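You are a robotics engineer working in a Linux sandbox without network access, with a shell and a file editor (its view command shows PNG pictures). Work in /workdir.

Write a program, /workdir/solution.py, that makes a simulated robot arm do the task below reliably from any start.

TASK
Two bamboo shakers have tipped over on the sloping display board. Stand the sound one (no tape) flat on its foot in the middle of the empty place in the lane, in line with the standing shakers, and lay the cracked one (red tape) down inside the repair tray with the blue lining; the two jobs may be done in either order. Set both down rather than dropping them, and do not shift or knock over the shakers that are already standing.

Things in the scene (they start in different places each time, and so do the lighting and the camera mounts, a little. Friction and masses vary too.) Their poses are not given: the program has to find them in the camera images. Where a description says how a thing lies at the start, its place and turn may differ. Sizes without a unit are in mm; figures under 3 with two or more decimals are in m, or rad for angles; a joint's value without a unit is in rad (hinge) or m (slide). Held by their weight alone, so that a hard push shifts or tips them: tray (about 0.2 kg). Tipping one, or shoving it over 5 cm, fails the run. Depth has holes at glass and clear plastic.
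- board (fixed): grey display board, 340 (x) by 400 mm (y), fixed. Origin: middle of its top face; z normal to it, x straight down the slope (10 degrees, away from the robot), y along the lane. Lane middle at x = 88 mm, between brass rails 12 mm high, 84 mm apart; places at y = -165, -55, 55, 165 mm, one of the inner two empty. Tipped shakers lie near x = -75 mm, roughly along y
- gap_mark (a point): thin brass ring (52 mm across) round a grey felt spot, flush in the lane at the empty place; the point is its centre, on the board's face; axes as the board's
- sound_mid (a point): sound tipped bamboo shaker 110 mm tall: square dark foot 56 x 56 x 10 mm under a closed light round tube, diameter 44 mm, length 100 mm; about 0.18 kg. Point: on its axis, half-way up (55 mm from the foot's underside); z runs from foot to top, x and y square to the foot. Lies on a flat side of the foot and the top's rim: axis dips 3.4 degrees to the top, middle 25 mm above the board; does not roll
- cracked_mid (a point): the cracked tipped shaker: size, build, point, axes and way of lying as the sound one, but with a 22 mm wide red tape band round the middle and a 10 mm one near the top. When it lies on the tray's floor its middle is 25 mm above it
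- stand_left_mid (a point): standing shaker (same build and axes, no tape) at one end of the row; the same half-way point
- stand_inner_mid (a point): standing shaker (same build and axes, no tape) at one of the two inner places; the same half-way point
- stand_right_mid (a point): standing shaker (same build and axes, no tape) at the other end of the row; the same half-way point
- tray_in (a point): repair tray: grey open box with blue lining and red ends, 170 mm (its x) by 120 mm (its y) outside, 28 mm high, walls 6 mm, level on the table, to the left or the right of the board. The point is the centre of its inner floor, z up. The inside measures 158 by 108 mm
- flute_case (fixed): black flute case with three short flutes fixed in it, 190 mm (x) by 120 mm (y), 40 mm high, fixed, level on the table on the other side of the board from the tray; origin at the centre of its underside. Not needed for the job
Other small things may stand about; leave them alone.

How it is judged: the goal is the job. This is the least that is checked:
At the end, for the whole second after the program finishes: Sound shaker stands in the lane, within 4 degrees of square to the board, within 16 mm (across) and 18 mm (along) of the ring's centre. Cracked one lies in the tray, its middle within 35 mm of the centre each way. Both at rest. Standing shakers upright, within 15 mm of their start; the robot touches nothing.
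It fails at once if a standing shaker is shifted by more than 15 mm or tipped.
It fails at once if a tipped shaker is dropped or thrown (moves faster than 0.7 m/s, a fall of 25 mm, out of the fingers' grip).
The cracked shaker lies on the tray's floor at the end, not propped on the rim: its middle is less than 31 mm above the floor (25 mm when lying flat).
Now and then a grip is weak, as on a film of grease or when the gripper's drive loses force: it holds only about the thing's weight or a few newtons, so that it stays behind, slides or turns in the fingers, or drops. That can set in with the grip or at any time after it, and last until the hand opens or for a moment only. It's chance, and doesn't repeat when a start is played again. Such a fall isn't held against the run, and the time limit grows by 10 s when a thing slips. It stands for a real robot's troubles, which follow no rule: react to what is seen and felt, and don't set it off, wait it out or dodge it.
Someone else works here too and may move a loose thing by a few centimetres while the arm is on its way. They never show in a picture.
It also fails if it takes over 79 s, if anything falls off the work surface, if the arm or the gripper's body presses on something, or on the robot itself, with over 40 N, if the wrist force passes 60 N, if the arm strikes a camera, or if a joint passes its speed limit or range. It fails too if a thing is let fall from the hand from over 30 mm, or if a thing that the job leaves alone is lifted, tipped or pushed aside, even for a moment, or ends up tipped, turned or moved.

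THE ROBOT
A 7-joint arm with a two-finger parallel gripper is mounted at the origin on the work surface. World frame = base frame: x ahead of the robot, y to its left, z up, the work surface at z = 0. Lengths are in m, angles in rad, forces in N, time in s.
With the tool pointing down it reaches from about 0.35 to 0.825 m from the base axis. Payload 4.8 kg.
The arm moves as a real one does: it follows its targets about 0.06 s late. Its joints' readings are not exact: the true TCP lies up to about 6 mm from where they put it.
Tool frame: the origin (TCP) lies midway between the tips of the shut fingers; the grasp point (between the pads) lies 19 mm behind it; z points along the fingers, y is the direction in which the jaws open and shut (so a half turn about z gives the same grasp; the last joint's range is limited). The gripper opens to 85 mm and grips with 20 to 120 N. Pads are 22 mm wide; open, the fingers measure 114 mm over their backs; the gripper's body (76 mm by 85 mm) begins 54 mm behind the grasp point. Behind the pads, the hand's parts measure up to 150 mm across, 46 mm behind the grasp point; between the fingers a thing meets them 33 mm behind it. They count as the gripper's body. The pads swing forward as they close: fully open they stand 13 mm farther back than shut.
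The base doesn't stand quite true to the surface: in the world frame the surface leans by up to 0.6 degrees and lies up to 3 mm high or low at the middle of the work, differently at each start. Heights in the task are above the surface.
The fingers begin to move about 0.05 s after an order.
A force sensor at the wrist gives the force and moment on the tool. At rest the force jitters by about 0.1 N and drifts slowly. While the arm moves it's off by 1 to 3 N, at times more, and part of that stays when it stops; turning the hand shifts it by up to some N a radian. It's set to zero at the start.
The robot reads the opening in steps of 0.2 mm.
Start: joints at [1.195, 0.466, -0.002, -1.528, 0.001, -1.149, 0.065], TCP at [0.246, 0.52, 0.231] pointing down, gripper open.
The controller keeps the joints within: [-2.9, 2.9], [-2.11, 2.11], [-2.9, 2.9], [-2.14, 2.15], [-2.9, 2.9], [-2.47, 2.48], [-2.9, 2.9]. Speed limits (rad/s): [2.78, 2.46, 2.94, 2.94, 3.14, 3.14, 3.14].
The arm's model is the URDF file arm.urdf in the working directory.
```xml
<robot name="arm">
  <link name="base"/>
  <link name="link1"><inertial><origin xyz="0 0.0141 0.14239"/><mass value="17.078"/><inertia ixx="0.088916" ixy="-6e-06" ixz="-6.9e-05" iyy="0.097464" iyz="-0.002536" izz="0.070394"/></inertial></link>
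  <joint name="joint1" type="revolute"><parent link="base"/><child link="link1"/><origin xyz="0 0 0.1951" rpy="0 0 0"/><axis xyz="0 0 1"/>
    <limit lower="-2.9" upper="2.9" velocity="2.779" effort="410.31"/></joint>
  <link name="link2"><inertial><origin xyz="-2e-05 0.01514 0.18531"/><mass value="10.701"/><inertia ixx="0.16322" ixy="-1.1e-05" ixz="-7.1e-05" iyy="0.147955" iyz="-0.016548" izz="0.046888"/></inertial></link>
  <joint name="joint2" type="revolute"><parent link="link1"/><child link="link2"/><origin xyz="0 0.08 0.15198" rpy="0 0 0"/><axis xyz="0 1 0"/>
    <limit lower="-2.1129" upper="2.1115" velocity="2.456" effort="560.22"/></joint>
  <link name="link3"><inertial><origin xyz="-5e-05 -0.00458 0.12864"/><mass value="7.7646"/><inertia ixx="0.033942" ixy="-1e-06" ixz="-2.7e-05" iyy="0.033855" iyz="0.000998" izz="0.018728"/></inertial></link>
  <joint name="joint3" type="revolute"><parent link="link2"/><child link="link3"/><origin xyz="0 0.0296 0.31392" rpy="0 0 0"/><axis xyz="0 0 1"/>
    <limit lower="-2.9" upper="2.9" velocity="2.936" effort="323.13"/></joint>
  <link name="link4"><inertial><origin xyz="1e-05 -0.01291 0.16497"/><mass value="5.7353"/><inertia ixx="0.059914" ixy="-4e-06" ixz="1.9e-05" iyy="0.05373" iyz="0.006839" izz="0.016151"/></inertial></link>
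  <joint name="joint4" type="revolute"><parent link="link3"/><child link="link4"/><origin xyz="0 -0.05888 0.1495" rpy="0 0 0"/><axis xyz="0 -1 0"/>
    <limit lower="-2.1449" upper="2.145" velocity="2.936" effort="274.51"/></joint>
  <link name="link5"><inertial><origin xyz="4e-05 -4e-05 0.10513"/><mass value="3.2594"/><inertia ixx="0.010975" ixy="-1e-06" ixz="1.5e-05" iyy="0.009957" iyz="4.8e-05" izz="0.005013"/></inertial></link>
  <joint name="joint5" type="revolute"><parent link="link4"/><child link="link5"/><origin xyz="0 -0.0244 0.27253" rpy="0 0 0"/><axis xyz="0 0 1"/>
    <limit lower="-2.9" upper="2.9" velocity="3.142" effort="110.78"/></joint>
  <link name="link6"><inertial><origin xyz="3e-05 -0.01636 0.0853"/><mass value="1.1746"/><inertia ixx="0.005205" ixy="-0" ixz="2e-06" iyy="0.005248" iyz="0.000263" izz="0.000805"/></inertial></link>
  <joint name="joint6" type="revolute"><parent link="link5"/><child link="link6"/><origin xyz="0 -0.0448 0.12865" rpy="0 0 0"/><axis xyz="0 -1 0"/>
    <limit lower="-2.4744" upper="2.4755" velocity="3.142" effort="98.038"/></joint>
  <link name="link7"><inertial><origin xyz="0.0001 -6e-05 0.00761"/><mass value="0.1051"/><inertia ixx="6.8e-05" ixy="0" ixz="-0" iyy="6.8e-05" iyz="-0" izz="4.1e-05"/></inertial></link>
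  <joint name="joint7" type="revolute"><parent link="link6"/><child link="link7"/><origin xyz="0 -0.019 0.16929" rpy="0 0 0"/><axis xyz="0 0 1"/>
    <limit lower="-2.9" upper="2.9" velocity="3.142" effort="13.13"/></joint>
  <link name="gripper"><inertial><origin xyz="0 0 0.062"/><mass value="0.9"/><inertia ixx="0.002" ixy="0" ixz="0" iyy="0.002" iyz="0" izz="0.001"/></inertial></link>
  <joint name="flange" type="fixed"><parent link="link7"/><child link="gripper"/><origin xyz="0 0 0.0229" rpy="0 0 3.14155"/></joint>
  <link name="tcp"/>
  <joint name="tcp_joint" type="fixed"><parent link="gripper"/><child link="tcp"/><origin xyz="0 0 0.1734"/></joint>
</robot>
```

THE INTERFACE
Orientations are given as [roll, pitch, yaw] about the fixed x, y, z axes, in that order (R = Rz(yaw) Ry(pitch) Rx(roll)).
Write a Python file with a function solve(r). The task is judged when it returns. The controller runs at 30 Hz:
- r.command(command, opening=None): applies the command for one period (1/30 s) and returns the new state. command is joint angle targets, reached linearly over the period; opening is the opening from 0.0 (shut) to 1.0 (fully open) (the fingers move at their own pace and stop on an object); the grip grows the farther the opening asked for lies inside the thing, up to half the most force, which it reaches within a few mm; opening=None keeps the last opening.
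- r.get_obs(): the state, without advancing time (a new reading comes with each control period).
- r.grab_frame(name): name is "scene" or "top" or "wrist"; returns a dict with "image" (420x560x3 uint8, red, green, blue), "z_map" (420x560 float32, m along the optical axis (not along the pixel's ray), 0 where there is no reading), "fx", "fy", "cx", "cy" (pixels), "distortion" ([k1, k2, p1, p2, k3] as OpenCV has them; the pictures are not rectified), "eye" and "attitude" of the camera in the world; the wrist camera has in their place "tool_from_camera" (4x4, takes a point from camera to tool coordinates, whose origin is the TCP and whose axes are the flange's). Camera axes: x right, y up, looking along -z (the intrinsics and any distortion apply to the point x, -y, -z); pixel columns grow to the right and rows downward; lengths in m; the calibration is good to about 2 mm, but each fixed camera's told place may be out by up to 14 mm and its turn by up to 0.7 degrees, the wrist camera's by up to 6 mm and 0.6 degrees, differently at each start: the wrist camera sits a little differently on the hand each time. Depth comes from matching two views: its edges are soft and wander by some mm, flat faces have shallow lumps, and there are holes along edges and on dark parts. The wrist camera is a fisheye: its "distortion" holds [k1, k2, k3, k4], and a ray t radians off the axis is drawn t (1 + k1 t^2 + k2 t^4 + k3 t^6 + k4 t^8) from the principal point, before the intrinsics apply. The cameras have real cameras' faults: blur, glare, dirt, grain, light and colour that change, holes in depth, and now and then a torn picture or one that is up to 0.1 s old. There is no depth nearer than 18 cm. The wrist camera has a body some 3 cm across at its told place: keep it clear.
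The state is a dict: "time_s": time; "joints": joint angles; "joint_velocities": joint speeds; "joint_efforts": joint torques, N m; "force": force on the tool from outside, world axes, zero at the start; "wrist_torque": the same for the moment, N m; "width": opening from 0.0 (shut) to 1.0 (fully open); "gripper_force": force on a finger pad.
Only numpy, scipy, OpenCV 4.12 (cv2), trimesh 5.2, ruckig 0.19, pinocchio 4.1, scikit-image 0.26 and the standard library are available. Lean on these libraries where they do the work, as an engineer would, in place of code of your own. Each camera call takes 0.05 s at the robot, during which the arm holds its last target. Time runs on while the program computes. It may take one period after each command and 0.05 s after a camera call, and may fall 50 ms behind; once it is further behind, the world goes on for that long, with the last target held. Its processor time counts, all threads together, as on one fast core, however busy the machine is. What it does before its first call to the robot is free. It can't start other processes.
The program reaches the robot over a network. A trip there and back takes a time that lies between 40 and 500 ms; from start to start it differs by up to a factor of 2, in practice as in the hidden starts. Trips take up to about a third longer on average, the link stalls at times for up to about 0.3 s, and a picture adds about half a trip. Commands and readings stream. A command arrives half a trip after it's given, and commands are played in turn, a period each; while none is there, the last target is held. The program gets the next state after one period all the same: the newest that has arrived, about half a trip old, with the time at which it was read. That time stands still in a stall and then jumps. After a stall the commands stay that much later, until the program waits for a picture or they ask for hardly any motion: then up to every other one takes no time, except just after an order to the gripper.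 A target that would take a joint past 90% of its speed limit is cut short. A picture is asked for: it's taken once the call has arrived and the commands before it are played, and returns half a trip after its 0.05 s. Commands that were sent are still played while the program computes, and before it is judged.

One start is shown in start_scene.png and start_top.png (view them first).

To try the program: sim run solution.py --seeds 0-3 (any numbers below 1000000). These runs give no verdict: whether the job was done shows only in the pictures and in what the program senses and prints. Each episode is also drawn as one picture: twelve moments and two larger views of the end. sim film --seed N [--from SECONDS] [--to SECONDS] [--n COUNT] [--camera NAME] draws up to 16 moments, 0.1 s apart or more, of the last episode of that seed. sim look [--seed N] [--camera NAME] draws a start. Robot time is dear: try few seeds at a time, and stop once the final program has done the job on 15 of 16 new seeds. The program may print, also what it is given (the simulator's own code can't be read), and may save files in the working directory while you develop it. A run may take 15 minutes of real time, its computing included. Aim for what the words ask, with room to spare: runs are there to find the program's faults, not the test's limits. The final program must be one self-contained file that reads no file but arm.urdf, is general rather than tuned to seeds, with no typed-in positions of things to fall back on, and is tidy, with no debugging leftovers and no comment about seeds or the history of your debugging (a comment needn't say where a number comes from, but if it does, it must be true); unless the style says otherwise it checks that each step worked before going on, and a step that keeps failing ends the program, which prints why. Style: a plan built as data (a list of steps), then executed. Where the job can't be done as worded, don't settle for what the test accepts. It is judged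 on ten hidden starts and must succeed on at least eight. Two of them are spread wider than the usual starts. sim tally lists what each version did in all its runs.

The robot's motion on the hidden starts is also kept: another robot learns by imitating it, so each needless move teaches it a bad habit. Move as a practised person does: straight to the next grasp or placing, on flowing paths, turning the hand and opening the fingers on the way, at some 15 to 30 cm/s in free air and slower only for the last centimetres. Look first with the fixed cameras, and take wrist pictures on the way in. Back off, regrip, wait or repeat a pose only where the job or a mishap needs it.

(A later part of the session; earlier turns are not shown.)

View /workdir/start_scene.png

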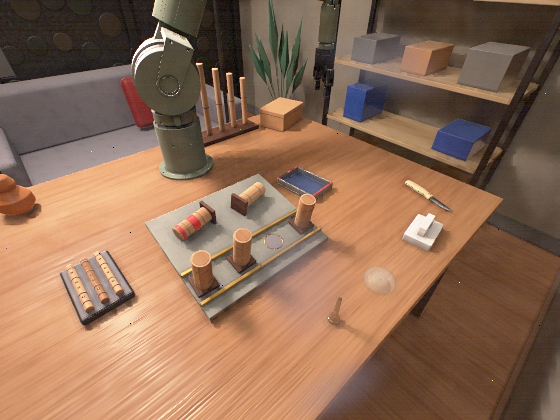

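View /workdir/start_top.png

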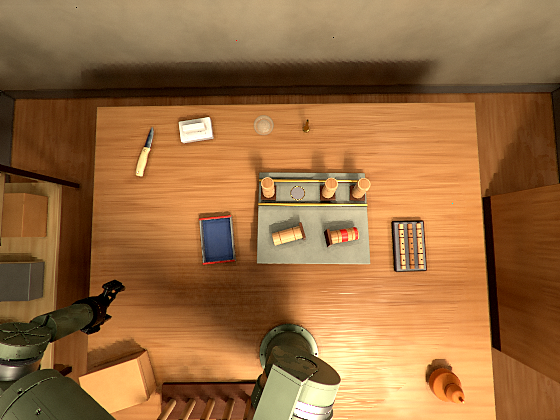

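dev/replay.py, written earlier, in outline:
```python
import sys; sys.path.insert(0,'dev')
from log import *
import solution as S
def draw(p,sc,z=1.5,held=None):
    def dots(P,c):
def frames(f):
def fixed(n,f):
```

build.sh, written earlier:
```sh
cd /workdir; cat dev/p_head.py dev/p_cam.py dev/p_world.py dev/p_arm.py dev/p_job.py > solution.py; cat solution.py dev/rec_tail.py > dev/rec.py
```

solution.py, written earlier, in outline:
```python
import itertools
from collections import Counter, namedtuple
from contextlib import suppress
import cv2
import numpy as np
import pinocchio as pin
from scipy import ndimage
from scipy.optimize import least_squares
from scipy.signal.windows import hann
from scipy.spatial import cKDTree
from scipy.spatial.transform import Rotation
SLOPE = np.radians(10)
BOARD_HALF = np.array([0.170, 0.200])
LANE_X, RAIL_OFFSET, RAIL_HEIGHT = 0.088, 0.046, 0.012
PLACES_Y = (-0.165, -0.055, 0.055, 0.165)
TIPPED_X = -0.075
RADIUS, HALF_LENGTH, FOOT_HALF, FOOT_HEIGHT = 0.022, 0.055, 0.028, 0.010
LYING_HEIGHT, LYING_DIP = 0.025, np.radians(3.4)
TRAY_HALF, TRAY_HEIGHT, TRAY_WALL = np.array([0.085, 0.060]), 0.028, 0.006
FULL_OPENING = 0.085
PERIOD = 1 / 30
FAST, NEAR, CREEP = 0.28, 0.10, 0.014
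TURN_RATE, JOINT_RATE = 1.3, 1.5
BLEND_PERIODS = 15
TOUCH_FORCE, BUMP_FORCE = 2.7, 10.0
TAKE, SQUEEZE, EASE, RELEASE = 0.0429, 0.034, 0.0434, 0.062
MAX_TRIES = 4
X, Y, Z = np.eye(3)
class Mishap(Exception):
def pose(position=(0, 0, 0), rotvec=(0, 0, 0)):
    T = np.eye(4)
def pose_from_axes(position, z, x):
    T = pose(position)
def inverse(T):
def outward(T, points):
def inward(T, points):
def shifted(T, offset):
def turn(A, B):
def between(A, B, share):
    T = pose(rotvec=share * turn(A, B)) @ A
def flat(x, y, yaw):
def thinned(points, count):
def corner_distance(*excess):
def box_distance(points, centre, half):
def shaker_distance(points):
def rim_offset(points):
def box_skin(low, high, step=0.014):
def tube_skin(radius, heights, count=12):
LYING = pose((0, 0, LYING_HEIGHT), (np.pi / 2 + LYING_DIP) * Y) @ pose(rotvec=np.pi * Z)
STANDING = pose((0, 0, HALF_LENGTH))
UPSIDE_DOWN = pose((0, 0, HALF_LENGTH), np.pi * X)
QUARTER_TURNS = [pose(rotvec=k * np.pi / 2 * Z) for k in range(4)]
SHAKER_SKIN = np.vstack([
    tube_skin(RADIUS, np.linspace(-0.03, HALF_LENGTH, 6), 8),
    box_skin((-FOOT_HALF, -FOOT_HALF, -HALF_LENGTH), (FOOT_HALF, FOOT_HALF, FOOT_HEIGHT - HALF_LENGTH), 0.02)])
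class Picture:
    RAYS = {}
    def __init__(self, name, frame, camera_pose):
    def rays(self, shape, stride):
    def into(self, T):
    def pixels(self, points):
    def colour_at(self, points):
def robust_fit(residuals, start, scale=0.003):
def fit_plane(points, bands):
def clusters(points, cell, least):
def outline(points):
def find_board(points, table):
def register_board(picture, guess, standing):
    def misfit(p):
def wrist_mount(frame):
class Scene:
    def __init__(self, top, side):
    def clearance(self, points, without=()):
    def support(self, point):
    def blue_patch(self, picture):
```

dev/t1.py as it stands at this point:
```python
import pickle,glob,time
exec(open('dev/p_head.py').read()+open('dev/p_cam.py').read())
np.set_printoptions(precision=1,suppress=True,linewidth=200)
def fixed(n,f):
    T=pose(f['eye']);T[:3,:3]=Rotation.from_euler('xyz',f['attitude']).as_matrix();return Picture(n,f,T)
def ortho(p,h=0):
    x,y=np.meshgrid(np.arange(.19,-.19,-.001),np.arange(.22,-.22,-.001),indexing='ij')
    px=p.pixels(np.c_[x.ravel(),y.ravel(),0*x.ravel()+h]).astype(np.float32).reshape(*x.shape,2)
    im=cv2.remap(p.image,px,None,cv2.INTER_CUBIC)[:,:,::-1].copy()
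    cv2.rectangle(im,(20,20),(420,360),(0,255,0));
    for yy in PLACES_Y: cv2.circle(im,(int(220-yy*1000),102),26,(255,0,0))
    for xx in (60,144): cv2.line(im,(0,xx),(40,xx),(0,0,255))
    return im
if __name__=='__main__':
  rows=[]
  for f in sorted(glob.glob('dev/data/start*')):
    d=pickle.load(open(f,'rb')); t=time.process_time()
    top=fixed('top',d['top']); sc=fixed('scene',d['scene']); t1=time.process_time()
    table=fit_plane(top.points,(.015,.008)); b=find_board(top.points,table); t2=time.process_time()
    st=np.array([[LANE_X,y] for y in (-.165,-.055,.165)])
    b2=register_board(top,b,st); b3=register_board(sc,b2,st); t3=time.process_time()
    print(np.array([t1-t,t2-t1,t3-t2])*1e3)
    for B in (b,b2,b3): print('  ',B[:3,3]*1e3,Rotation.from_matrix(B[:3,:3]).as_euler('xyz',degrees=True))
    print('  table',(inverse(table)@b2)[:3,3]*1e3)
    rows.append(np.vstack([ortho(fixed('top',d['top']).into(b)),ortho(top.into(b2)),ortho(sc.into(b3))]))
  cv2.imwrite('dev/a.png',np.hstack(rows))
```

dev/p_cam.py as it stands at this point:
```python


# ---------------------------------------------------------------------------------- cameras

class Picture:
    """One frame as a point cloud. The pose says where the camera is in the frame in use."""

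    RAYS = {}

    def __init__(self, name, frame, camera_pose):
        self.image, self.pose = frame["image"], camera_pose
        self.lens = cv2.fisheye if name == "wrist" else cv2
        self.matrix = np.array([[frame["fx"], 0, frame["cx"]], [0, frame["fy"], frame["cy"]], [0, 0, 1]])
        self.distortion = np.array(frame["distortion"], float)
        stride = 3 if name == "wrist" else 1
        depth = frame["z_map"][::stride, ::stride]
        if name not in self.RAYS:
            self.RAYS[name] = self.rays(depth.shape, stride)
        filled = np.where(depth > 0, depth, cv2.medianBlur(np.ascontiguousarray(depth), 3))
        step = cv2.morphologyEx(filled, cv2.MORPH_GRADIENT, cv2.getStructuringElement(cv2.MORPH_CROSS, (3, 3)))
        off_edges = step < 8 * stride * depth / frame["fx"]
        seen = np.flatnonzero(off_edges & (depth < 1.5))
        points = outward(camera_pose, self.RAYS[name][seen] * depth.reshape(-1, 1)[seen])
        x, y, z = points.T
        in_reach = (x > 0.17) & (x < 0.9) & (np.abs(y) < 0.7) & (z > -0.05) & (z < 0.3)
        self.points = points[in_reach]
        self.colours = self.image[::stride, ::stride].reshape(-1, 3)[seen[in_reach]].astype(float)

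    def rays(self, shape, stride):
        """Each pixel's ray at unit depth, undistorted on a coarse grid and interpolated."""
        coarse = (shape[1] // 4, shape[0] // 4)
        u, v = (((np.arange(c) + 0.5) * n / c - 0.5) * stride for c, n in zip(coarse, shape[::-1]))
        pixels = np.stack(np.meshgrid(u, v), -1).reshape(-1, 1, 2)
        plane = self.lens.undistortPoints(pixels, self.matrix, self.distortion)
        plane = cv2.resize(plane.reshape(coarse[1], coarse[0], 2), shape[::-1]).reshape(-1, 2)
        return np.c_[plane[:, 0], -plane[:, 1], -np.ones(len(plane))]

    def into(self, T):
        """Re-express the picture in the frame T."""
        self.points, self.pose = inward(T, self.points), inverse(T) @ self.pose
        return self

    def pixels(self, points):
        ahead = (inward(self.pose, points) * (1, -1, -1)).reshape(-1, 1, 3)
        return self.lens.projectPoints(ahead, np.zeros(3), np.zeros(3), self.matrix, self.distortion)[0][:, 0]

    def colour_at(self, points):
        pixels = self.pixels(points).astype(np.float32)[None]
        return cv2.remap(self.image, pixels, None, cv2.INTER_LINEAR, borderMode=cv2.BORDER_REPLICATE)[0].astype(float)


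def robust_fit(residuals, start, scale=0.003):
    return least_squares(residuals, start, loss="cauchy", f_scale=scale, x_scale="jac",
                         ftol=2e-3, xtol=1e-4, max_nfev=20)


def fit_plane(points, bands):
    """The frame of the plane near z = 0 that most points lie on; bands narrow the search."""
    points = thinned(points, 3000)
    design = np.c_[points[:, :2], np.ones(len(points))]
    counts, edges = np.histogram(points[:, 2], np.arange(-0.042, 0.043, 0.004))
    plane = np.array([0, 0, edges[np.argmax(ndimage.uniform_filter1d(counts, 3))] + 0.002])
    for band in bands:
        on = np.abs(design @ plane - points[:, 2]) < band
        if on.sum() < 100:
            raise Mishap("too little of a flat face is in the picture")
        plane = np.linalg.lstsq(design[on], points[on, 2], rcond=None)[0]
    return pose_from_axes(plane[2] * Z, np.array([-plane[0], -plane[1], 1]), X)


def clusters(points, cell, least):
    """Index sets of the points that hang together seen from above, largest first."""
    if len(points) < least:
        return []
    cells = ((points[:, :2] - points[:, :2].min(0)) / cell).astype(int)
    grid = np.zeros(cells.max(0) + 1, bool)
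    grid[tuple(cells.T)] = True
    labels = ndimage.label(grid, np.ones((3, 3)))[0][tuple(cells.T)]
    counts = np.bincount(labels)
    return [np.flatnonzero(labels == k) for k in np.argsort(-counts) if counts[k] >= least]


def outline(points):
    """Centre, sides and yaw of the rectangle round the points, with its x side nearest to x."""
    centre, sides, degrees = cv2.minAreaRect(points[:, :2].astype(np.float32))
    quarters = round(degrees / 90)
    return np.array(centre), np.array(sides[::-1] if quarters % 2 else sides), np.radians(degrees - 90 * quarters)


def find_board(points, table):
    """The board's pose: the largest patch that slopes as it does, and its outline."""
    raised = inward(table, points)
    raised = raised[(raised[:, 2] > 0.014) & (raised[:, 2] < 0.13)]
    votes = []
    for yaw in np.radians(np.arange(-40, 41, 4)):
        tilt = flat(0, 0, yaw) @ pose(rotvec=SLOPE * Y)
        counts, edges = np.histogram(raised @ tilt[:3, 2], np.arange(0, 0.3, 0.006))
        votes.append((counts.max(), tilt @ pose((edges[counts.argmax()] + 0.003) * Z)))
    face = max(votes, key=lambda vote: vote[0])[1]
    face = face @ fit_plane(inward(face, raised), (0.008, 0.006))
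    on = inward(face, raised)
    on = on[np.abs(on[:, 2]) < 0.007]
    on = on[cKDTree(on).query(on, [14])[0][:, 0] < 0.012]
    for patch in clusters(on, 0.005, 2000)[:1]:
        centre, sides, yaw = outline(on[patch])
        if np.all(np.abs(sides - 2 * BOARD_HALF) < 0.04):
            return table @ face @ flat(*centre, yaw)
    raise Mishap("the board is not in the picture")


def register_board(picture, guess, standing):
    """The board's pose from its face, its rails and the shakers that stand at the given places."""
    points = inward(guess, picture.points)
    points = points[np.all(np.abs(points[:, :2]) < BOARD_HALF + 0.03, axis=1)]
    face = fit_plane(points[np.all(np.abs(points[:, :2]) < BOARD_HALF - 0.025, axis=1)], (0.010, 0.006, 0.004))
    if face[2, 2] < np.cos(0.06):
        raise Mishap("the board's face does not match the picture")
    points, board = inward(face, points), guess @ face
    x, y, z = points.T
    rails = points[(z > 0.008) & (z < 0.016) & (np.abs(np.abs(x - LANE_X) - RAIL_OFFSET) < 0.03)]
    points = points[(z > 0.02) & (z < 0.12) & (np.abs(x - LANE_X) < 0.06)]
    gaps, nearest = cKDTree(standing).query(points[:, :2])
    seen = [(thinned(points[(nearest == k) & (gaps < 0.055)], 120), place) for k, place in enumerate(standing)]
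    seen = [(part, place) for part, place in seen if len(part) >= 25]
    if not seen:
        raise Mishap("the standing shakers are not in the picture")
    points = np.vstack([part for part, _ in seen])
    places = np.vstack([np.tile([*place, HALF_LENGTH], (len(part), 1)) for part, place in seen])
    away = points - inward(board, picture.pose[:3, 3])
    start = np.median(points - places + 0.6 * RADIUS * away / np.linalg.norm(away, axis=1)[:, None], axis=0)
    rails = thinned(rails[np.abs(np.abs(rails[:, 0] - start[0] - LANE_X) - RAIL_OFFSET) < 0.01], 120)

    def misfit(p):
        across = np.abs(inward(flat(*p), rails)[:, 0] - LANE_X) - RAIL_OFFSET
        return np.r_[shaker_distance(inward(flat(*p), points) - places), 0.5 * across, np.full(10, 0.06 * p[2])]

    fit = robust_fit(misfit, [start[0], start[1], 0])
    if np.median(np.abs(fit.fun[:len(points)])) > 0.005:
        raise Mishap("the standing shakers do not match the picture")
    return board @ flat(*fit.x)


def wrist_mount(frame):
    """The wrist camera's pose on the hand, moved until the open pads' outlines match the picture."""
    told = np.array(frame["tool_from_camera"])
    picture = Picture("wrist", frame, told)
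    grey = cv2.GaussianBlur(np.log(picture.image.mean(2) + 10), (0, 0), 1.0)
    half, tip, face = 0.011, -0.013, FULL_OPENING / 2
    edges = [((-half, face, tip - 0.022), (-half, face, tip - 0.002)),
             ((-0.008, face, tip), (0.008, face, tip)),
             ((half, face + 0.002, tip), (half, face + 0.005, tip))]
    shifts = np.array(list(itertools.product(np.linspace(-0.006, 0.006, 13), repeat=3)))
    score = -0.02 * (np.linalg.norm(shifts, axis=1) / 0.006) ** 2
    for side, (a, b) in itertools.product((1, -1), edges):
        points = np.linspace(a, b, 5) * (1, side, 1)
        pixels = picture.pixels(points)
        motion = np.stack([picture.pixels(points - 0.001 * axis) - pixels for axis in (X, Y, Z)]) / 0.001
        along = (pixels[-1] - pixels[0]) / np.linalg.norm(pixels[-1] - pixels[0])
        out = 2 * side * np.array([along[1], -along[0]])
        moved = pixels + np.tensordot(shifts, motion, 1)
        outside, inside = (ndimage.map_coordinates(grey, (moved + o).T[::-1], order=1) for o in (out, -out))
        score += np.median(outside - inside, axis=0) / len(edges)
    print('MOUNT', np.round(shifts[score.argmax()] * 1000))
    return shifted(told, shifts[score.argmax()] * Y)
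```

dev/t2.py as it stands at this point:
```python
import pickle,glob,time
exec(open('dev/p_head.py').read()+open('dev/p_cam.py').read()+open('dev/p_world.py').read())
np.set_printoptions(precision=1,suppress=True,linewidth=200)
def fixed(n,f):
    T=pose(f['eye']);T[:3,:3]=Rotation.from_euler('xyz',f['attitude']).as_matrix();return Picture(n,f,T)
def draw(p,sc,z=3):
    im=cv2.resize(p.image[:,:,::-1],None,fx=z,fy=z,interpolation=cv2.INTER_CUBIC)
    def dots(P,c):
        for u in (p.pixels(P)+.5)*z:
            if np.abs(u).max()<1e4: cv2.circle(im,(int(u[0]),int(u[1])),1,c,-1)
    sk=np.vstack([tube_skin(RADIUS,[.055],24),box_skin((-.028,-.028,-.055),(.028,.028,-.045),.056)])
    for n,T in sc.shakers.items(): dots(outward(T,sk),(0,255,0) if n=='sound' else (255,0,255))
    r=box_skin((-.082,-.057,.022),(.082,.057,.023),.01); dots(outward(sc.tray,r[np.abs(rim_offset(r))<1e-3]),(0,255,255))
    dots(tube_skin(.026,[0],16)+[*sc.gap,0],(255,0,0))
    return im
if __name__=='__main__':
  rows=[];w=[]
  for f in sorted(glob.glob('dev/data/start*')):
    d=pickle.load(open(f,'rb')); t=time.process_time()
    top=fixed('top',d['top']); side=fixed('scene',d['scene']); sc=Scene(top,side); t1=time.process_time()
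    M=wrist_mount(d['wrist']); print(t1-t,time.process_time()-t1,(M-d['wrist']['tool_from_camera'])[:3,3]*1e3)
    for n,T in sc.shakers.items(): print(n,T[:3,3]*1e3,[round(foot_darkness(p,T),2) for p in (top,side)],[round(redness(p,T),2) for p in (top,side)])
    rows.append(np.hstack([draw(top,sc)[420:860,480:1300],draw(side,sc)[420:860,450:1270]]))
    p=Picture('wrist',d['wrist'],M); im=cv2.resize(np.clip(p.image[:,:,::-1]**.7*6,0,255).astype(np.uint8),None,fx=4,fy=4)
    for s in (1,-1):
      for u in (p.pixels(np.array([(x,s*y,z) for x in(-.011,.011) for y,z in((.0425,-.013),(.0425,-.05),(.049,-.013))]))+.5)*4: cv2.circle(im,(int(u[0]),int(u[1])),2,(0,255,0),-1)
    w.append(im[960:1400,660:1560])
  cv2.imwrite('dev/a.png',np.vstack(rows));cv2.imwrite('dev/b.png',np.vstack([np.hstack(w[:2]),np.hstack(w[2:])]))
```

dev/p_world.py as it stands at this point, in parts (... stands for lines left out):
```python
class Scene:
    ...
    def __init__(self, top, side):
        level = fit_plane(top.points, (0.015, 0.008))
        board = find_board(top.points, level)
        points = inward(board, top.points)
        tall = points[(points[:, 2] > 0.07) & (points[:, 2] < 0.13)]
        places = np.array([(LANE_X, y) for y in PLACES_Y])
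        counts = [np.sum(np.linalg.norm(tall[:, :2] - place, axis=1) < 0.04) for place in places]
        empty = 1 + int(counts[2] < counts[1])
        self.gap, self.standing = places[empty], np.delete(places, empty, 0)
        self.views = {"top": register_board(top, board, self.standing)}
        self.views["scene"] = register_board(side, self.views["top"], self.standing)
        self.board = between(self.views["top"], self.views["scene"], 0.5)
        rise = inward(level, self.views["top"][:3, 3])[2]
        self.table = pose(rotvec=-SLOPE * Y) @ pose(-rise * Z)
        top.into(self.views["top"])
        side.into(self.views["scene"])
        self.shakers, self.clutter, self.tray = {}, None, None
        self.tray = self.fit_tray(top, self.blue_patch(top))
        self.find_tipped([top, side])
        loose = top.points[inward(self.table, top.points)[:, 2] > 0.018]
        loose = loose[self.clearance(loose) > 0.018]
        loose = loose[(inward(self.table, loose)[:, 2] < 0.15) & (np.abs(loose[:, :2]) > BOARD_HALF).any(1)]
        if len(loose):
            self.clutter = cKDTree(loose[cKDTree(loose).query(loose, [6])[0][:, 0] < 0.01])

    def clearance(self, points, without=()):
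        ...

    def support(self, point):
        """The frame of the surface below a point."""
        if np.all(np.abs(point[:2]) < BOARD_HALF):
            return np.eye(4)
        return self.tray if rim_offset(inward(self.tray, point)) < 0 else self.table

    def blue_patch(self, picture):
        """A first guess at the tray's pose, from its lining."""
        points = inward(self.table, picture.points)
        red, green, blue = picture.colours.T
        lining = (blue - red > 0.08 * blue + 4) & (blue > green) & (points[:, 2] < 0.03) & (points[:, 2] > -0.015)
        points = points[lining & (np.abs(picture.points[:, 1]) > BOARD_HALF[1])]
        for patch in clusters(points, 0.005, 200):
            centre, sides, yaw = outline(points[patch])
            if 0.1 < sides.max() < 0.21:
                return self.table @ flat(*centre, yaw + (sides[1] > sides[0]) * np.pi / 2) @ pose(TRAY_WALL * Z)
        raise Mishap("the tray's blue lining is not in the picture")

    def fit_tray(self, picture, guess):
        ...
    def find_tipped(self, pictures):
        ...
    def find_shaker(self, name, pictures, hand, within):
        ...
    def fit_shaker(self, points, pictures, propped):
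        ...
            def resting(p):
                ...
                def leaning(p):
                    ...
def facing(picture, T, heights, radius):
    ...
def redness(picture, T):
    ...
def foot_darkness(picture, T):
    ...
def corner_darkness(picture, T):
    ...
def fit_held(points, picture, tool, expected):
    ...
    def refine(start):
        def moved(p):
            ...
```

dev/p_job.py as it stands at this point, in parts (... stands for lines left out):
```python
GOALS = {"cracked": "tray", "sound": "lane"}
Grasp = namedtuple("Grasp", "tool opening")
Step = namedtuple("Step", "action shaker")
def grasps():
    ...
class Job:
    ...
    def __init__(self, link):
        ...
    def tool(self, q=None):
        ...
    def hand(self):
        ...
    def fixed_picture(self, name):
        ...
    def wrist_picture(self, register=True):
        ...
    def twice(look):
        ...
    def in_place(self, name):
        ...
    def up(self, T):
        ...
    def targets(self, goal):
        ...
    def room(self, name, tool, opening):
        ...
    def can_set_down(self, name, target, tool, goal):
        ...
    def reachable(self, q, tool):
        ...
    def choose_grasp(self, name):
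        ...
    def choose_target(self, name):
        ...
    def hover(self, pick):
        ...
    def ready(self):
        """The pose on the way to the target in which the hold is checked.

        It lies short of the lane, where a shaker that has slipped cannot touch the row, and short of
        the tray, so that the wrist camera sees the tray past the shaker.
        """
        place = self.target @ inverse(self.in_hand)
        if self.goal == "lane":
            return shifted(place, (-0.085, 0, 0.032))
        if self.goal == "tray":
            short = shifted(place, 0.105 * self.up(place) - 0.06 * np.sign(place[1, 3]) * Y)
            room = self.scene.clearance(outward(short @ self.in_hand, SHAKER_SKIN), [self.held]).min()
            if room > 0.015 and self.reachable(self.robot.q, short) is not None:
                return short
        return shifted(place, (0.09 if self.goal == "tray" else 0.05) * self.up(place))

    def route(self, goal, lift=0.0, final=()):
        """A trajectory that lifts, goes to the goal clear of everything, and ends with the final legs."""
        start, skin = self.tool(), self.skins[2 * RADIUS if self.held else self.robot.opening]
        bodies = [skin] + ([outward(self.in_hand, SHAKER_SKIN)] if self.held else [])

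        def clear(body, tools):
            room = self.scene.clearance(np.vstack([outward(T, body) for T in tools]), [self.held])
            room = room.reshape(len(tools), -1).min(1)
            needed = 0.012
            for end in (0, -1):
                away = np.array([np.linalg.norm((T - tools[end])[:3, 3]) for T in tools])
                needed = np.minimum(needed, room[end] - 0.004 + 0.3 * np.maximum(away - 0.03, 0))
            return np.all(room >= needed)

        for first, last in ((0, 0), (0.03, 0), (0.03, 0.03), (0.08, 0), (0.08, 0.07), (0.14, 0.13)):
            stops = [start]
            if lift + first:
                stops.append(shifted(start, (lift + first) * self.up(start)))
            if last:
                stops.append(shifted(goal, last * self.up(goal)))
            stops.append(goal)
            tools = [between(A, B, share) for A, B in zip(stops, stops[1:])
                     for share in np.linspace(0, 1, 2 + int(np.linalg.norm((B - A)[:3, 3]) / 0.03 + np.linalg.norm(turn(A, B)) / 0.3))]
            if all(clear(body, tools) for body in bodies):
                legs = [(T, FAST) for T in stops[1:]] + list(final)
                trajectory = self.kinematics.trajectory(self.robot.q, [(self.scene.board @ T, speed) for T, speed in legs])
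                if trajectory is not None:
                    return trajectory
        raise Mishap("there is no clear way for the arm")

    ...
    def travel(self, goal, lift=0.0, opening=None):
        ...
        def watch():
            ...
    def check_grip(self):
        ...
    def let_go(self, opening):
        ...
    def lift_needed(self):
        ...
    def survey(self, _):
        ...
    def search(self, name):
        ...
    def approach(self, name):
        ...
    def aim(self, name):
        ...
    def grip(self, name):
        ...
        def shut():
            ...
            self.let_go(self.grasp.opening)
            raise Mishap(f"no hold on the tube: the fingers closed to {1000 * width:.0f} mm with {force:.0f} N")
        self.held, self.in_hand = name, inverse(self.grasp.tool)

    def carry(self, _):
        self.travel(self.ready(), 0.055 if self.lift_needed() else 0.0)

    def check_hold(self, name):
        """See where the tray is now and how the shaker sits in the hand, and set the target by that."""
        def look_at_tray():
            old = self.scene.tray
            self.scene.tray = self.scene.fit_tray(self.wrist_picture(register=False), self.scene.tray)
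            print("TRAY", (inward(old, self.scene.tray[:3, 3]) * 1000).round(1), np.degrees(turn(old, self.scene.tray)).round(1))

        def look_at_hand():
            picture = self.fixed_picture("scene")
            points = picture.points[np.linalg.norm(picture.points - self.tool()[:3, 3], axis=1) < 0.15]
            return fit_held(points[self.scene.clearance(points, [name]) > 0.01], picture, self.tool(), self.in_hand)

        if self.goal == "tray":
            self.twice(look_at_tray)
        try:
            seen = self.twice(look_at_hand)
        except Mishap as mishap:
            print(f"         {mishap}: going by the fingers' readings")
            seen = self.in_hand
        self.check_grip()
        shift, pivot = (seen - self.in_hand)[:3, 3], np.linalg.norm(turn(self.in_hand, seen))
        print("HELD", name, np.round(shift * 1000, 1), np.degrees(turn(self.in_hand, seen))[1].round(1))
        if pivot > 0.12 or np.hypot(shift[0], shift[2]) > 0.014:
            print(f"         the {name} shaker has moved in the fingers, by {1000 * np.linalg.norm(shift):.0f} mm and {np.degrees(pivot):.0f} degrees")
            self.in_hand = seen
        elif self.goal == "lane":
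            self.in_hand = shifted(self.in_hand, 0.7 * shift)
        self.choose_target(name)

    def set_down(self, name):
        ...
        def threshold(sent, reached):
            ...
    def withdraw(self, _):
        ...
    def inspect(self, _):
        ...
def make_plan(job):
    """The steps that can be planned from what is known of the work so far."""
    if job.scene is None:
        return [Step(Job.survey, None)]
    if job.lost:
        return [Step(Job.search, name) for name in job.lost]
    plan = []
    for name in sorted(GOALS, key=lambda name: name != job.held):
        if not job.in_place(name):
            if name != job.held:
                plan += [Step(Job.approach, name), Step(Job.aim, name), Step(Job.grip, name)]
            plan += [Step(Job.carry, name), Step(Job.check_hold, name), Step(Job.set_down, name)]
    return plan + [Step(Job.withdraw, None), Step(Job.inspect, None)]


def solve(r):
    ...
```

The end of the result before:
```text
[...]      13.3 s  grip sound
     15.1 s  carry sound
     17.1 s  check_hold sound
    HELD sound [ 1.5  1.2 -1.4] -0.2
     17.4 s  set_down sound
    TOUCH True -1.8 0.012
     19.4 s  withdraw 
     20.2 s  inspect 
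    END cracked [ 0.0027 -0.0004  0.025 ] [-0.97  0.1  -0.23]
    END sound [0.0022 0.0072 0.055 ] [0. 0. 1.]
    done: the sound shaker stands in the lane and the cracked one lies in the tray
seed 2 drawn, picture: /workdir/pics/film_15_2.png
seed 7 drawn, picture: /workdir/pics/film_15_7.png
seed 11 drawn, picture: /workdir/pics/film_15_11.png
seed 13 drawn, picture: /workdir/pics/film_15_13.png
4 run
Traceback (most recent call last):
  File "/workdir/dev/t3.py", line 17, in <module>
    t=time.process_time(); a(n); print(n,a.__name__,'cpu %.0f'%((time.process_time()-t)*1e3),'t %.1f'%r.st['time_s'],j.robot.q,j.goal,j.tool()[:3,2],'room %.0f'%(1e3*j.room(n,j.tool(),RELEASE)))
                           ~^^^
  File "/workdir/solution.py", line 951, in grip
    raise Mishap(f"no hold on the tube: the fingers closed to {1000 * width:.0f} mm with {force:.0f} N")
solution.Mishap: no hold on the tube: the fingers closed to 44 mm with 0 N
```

```bash
cd /workdir; cat > dev/t4.py <<'E'
import sys; sys.path.insert(0,'dev')
from replay import *
def L(k): return glob.glob('dev/data/run_*'+k+'*')[0]
for k,t in (('9186',6.1),('9190',7.9)):
    F=frames(L(k)); sc=Scene(fixed(*F[0][:2]),fixed(*F[1][:2])); tray=(sc.board@sc.tray)[:3,3]
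    S=[e[3] for e in load(L(k)) if e[0]=='cmd']
    for dt in (-.1,0,.1,.5,.9):
        st=min(S,key=lambda s:abs(s['time_s']-t-dt)); d=K.forward(st['joints'])[:3,3]-tray; print(k,st['time_s'],d*1e3,np.linalg.norm(d)*1e3)
def ortho(p,h):
    x,y=np.meshgrid(np.arange(.15,.02,-.0005),np.arange(.22,-.22,-.0005),indexing='ij')
    px=p.pixels(np.c_[x.ravel(),y.ravel(),0*x.ravel()+h]).astype(np.float32).reshape(*x.shape,2)
    im=cv2.remap(p.image,px,None,cv2.INTER_CUBIC)[:,:,::-1].copy()
    for yy in PLACES_Y: cv2.circle(im,(int(440-yy*2000),124),44,(255,0,0))
    return im
rows=[]
for k in ('9185','9186','9190','9189'):
    F=frames(L(k)); i=3 if k=='9185' else 0; sc=Scene(fixed(*F[i][:2]),fixed(*F[i+1][:2]))
    rows.append(np.hstack([ortho(fixed(*F[j][:2]).into(sc.views[F[j][0]]),.11) for j in (-2,-1)]))
F=frames(L('9185')); rows.append(cv2.resize(np.hstack([F[j][1]['image'][:,:,::-1] for j in (0,1,3)]),(1760,440)))
cv2.imwrite('dev/a.png',np.vstack(rows))
E
python dev/t4.py; wc solution.py
```

View /workdir/dev/a.png

```text
9186 5.9833 [ -1.6 250.  157.7] 295.61247703807584
9186 6.0833 [ -0.7 223.3 157. ] 272.9687975650882
9186 6.2083 [  0.5 188.6 156. ] 244.7433018649994
9186 6.6083 [  1.1  77.5 153.1] 171.59775799084196
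9186 6.7833 [  5.4  50.6 138.5] 147.51443986907285
9190 7.8083 [   7.1 -163.4  122.6] 204.43116471130338
9190 7.9083 [   3.6 -140.8  119.7] 184.89039421655755
9190 8.0083 [   0.  -120.4  117. ] 167.86717981719931
9190 8.275 [ -8.4 -80.5 111.9] 138.04482459934903
9190 8.9 [ -6.1 -73.9 110.6] 133.18721626102064
 1064  6012 52776 solution.py
```

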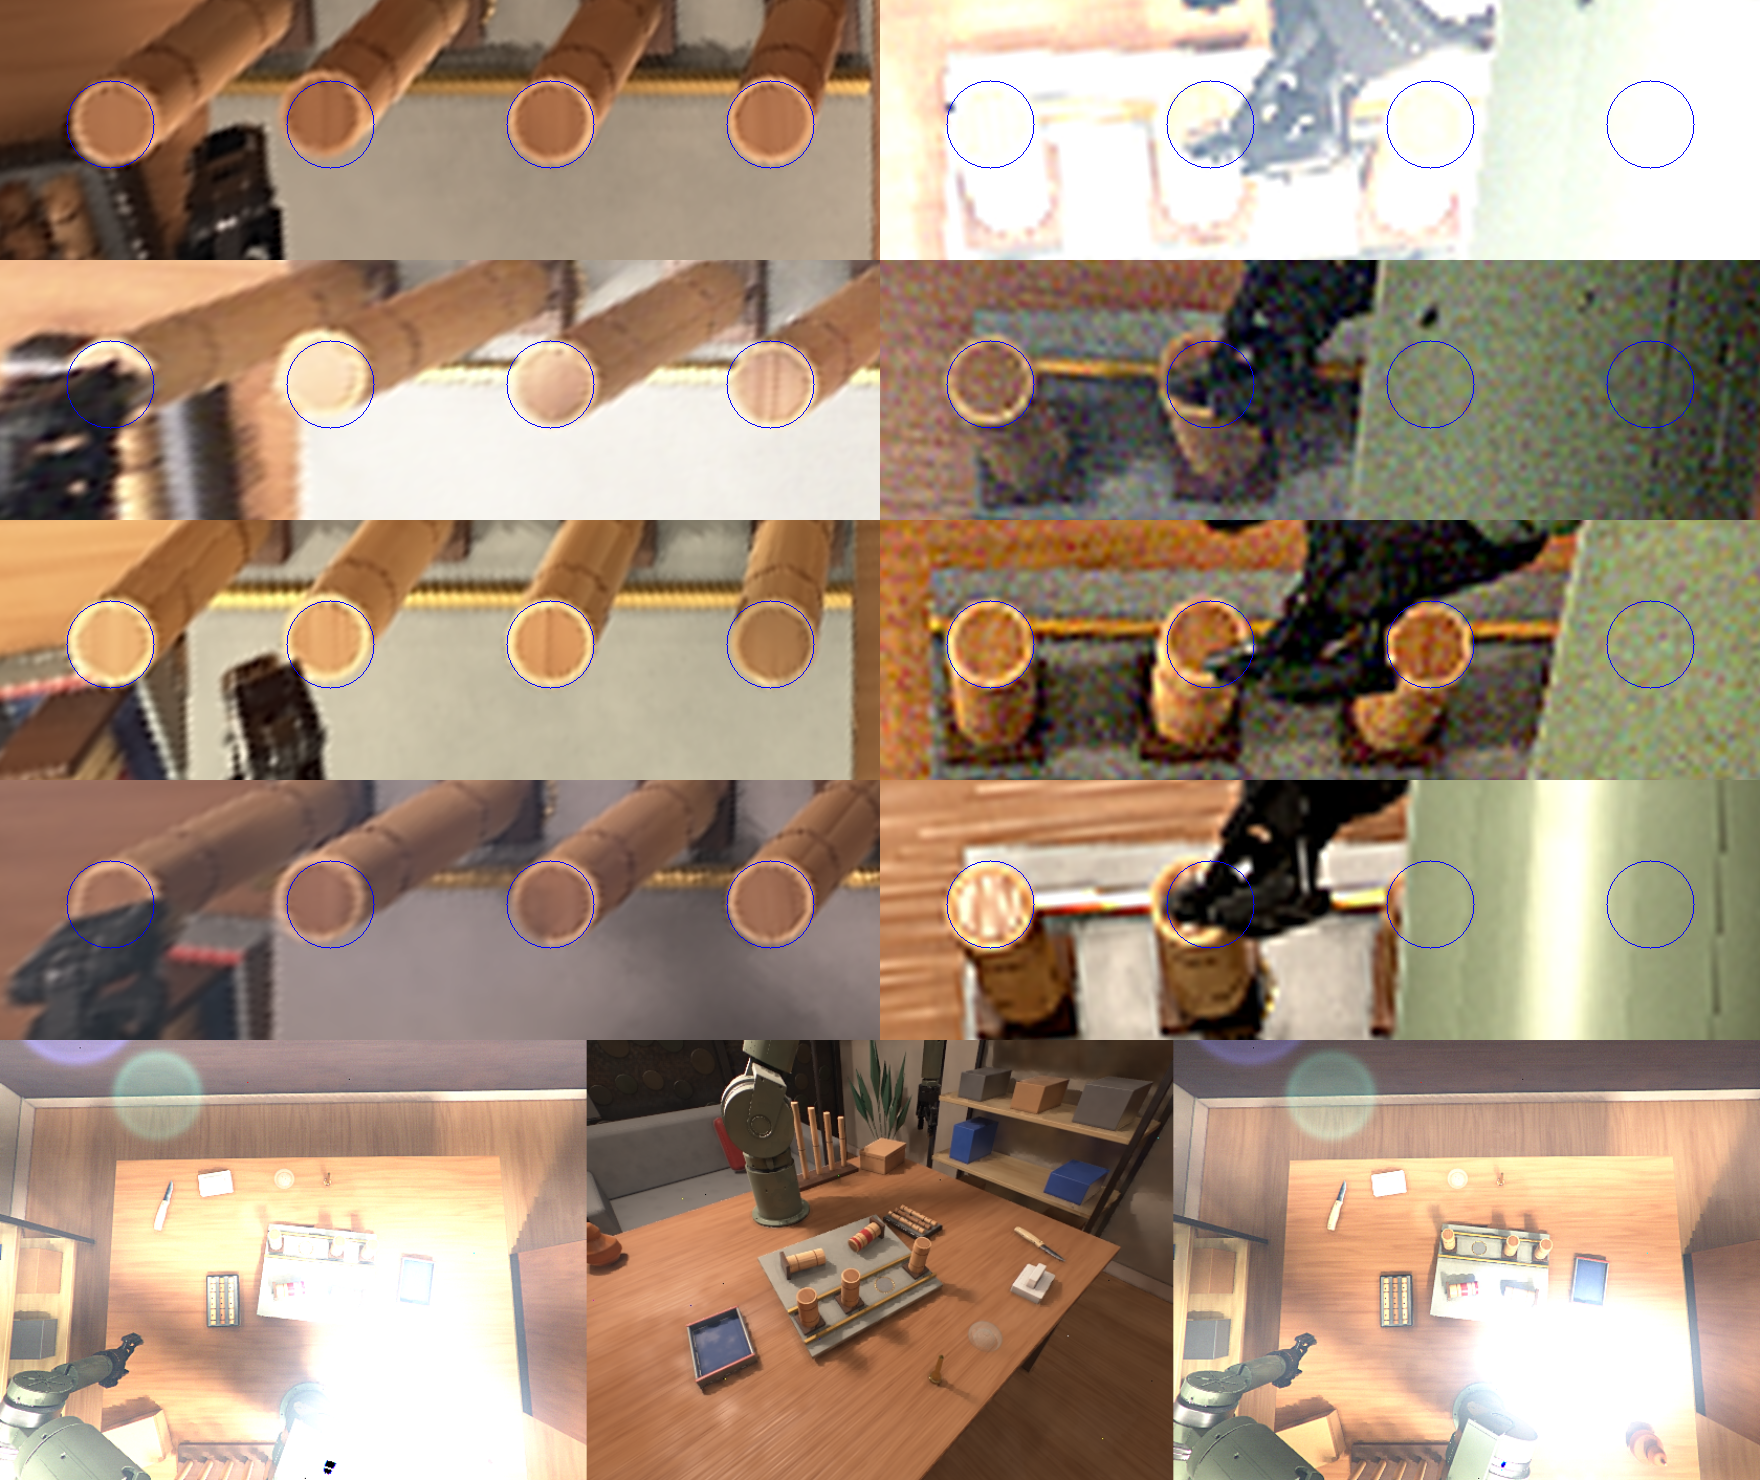

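```bash
cd /workdir; python - <<'E'
s=open('dev/p_cam.py').read()
s=s.replace('''    print('MOUNT', np.round(shifts[score.argmax()] * 1000))
    return shifted(told, shifts[score.argmax()] * Y)''','''    print('MOUNT', np.round(shifts[score.argmax()] * 1000))
    shift, sight = shifts[score.argmax()], tip * Z - told[:3, 3]
    return shifted(told, shift - sight * (shift @ sight) / (sight @ sight))''')
s=s.replace('''"""The wrist camera's pose on the hand, moved until the open pads' outlines match the picture."""''','''"""The wrist camera's pose on the hand, moved until the open pads' outlines match the picture.

    The outlines say little about the distance along the line of sight, so that stays as told.
    """''')
s=s.replace("np.linspace(-0.006, 0.006, 13)","np.linspace(-0.007, 0.007, 15)")
open('dev/p_cam.py','w').write(s)
s=open('dev/p_world.py').read()
a=s.index('    def blue_patch'); b=s.index('        for patch in clusters(points, 0.005, 200)')
s=s[:a]+'''    def blue_patch(self, pictures):
        """A first guess at the tray's pose, from its lining."""
        points = np.vstack([picture.points for picture in pictures])
        red, green, blue = np.vstack([picture.colours for picture in pictures]).T
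        points = inward(self.table, points[(blue - red > 0.05 * blue + 4) & (blue > green) & (np.abs(points[:, 1]) > BOARD_HALF[1])])
        points = points[np.abs(points[:, 2] - TRAY_WALL) < 0.014]
'''+s[b:]
s=s.replace("self.blue_patch(top)","self.blue_patch([top, side])")
open('dev/p_world.py','w').write(s)
s=open('dev/p_job.py').read()
a=s.index('        if self.goal == "tray":\n            short'); b=s.index('    def route(')
s=s[:a]+'''        for height in (0.085, 0.11) if self.goal == "tray" else ():
            short = shifted(place, height * self.up(place) - 0.05 * np.sign(place[1, 3]) * Y)
            room = self.scene.clearance(outward(short @ self.in_hand, SHAKER_SKIN), [self.held]).min()
            if room > 0.015 and self.reachable(self.robot.q, short) is not None:
                return short
        return shifted(place, (0.09 if self.goal == "tray" else 0.05) * self.up(place))

'''+s[b:]
s=s.replace("shifted(self.in_hand, 0.7 * shift)","shifted(self.in_hand, shift)")
open('dev/p_job.py','w').write(s)
E
sh dev/build.sh
cat > dev/t5.py <<'E'
# offline planner stress test on synthetic layouts (no perception, no physics)
import sys,time,io,contextlib; sys.path.insert(0,'.')
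import solution as S
from solution import *
np.set_printoptions(precision=2,suppress=True,linewidth=200)
class Fake:
    def __init__(s): s.st=dict(joints=np.array([1.195,.466,-.002,-1.528,.001,-1.149,.065]),time_s=0,width=1,force=np.zeros(3),gripper_force=15); s.qs=[]; s.minroom=(1,None); s.minheld=1
    def get_obs(s): return s.st
    def command(s,q,o):
        s.st=dict(s.st,joints=np.array(q),time_s=s.st['time_s']+1/30,width=max(o,.043/.085)); s.qs.append(q)
        j=s.job
        if len(s.qs)%3==0:
            T=j.tool(q); H=outward(T,j.skins[min(j.skins,key=lambda w:abs(w-s.st['width']*.085))])
            if j.held: H=np.vstack([H,outward(T@j.in_hand,SHAKER_SKIN)])
            st=min(shaker_distance(H-[*p,.055]).min() for p in j.scene.standing)
            s.minroom=min(s.minroom,(st,s.step)) 
        return s.st
def make(rng,mode):
    sc=Scene.__new__(Scene); U=rng.uniform
    sc.board=pose((U(.46,.61),U(-.13,.13),.052),U(-.2,.2)*Z)@pose(rotvec=SLOPE*Y)
    sc.table=pose(rotvec=-SLOPE*Y)@pose(-.052*Z); e=rng.integers(1,3) if mode!='usual' else 2
    pl=np.array([(LANE_X,y) for y in PLACES_Y]); sc.gap,sc.standing=pl[e],np.delete(pl,e,0); sc.clutter=None
    side=rng.choice([-1,1]); sc.tray=sc.table@flat(U(-.13,-.02),side*U(.295,.39),U(-.25,.25))@pose(.006*Z)
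    case=outward(sc.table,box_skin((-.16,-side*.3-.06,.02),(.03,-side*.3+.06,.04),.005)); sc.clutter=cKDTree(case)
    s=rng.choice([-1,1]); f=rng.choice([-1,1]) if mode!='usual' else 1
    sc.shakers={'sound':flat(U(-.09,-.06),s*U(.08,.11),f*np.pi/2+U(-.45,.45))@LYING,'cracked':flat(U(-.09,-.06),-s*U(.08,.11),-np.pi/2+U(-.45,.45))@LYING}
    if mode.startswith('drop'):
        n=mode.split('_')[1]; k=mode.split('_')[2]
        if n=='sound': sc.shakers['cracked']=sc.tray@LYING
        for _ in range(200):
            if k=='lie': T=flat(U(-.13,0),U(-.16,.16),U(-3.14,3.14))@LYING
            if k=='stand': T=flat(U(-.13,0),U(-.16,.16),U(-3.14,3.14))@STANDING
            if k=='inv': T=flat(U(-.13,0),U(-.16,.16),U(-3.14,3.14))@UPSIDE_DOWN
            if k=='table': T=sc.table@flat(U(-.15,.05),side*U(.22,.35),U(-3.14,3.14))@LYING
            if k=='tray': T=sc.tray@flat(U(-.03,.03),U(-.03,.03),U(-3.14,3.14))@LYING
            if k=='rail': T=flat(U(.05,.10),sc.gap[1]+U(-.03,.03),U(-.4,.4))@pose(.008*Z)@LYING
            if sc.clearance(outward(T,SHAKER_SKIN),[n]).min()>-.003: break
        sc.shakers[n]=T
    return sc
S.Job.aim=lambda j,n:j.choose_grasp(n); S.Job.aim.__name__='aim'
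S.Job.check_hold=lambda j,n:j.choose_target(n); S.Job.check_hold.__name__='check_hold'
def inspect(j,n): pass
S.Job.inspect=inspect
def run(seed,mode,verbose=False):
    r=Fake(); j=Job(r); r.job=j; j.scene=make(np.random.default_rng(seed),mode); fails=[]; cpu=0
    while len(fails)<4:
        try:
            for st in make_plan(j):
                r.step=st.action.__name__+' '+str(st.shaker)
                with contextlib.redirect_stdout(io.StringIO()): st.action(j,st.shaker)
                if verbose: print(r.step,r.st['time_s'],j.robot.q,j.goal,j.tool()[:3,3],j.tool()[:3,2])
            break
        except Mishap as e:
            fails.append(r.step+': '+str(e)[-28:])
            if verbose: print(fails[-1])
    return fails,r.st['time_s'],r.minroom,np.abs(np.array(r.qs or [np.zeros(7)]))[:,2].max()
def one(a): return run(*a)
if __name__=='__main__':
  if sys.argv[1].isdigit(): print(run(int(sys.argv[1]),sys.argv[2],True)); sys.exit()
  from multiprocessing import Pool
  for mode in sys.argv[1:]:
    N=120 if mode in('usual','wide') else 40
    with Pool(4) as p: R=p.map(one,[(s,mode) for s in range(N)])
    print(mode,'gave up',[i for i,r in enumerate(R) if len(r[0])>=4],'detours',sum(0<len(r[0])<4 for r in R),'of',N,'time',np.percentile([r[1] for r in R],[10,50,90,100]),'row clearance',[(round(r[2][0]*1e3),r[2][1]) for r in sorted(R,key=lambda r:r[2][0])[:3]],'q3',np.percentile([r[3] for r in R],[50,90,100]))
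    print('   ',Counter(f for r in R for f in set(r[0])).most_common(6))
E
export OMP_NUM_THREADS=1 OPENBLAS_NUM_THREADS=1; time python dev/t5.py usual wide drop_sound_lie drop_sound_stand drop_sound_inv drop_sound_rail drop_cracked_lie drop_cracked_stand drop_cracked_table drop_cracked_tray
```

```text
usual gave up [1, 82, 105] detours 0 of 120 time [16.5  17.33 17.9  29.07] row clearance [(5, 'withdraw None'), (9, 'set_down sound'), (9, 'set_down sound')] q3 [0.14 0.62 1.02]
    [('set_down sound: e laid down for a fresh grip', 3)]
wide gave up [82, 117] detours 0 of 120 time [16.43 17.18 18.   18.7 ] row clearance [(5, 'set_down sound'), (9, 'set_down sound'), (9, 'set_down sound')] q3 [0.13 0.37 1.39]
    [('withdraw None:  is no clear way for the arm', 1), ('approach sound:  is no clear way for the arm', 1)]
drop_sound_lie gave up [4, 31, 38] detours 15 of 40 time [ 8.76  9.88 17.6  21.8 ] row clearance [(-2, 'grip sound'), (5, 'grip sound'), (5, 'grip sound')] q3 [0.14 0.71 1.26]
    [('set_down sound: e laid down for a fresh grip', 16), ('carry sound:  is no clear way for the arm', 2)]
drop_sound_stand gave up [31] detours 0 of 40 time [8.06 8.37 9.41 9.67] row clearance [(9, 'set_down sound'), (9, 'set_down sound'), (9, 'set_down sound')] q3 [0.1  0.85 1.36]
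    [('withdraw None:  is no clear way for the arm', 1)]
drop_sound_inv gave up [0, 1, 2, 3, 4, 5, 6, 7, 8, 9, 10, 11, 12, 13, 14, 15, 16, 17, 18, 19, 20, 21, 22, 23, 24, 25, 26, 27, 28, 29, 30, 31, 32, 33, 34, 35, 36, 37, 38, 39] detours 0 of 40 time [0. 0. 0. 0.] row clearance [(1000, None), (1000, None), (1000, None)] q3 [0. 0. 0.]
    [('approach sound: nnot get at the sound shaker', 40)]
drop_sound_rail gave up [0, 5, 10, 17, 21, 29, 31, 37] detours 32 of 40 time [ 0.   15.67 16.24 22.63] row clearance [(4, 'grip sound'), (4, 'grip sound'), (5, 'grip sound')] q3 [0.12 0.2  0.47]
    [('set_down sound: e laid down for a fresh grip', 33), ('approach sound: nnot get at the sound shaker', 7)]
drop_cracked_lie gave up [14, 21, 28, 33] detours 0 of 40 time [14.5  16.88 17.62 18.77] row clearance [(9, 'set_down sound'), (9, 'set_down sound'), (9, 'set_down sound')] q3 [0.12 0.56 0.95]
    [('approach cracked: ot get at the cracked shaker', 3), ('carry cracked:  is no clear way for the arm', 1)]
drop_cracked_stand gave up [6, 8, 11, 23, 25] detours 3 of 40 time [ 4.73 17.4  20.8  26.87] row clearance [(-1, 'carry cracked'), (7, 'set_down sound'), (7, 'set_down sound')] q3 [0.69 1.15 1.36]
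    [('carry cracked:  is no clear way for the arm', 5), ('set_down cracked: e laid down for a fresh grip', 3)]
drop_cracked_table gave up [3, 6, 7, 9, 11, 12, 19, 23, 26, 28, 31, 33, 34, 36, 38, 39] detours 0 of 40 time [ 0.   15.82 17.75 19.5 ] row clearance [(9, 'set_down sound'), (9, 'set_down sound'), (9, 'set_down sound')] q3 [0.1  0.73 1.02]
    [('approach cracked: ot get at the cracked shaker', 11), ('carry cracked:  is no clear way for the arm', 5)]
drop_cracked_tray gave up [] detours 0 of 40 time [ 8.95  9.45  9.74 10.03] row clearance [(7, 'set_down sound'), (7, 'set_down sound'), (7, 'set_down sound')] q3 [0.12 0.69 0.95]
    []

real	0m15.044s
user	0m51.050s
sys	0m1.379s
```

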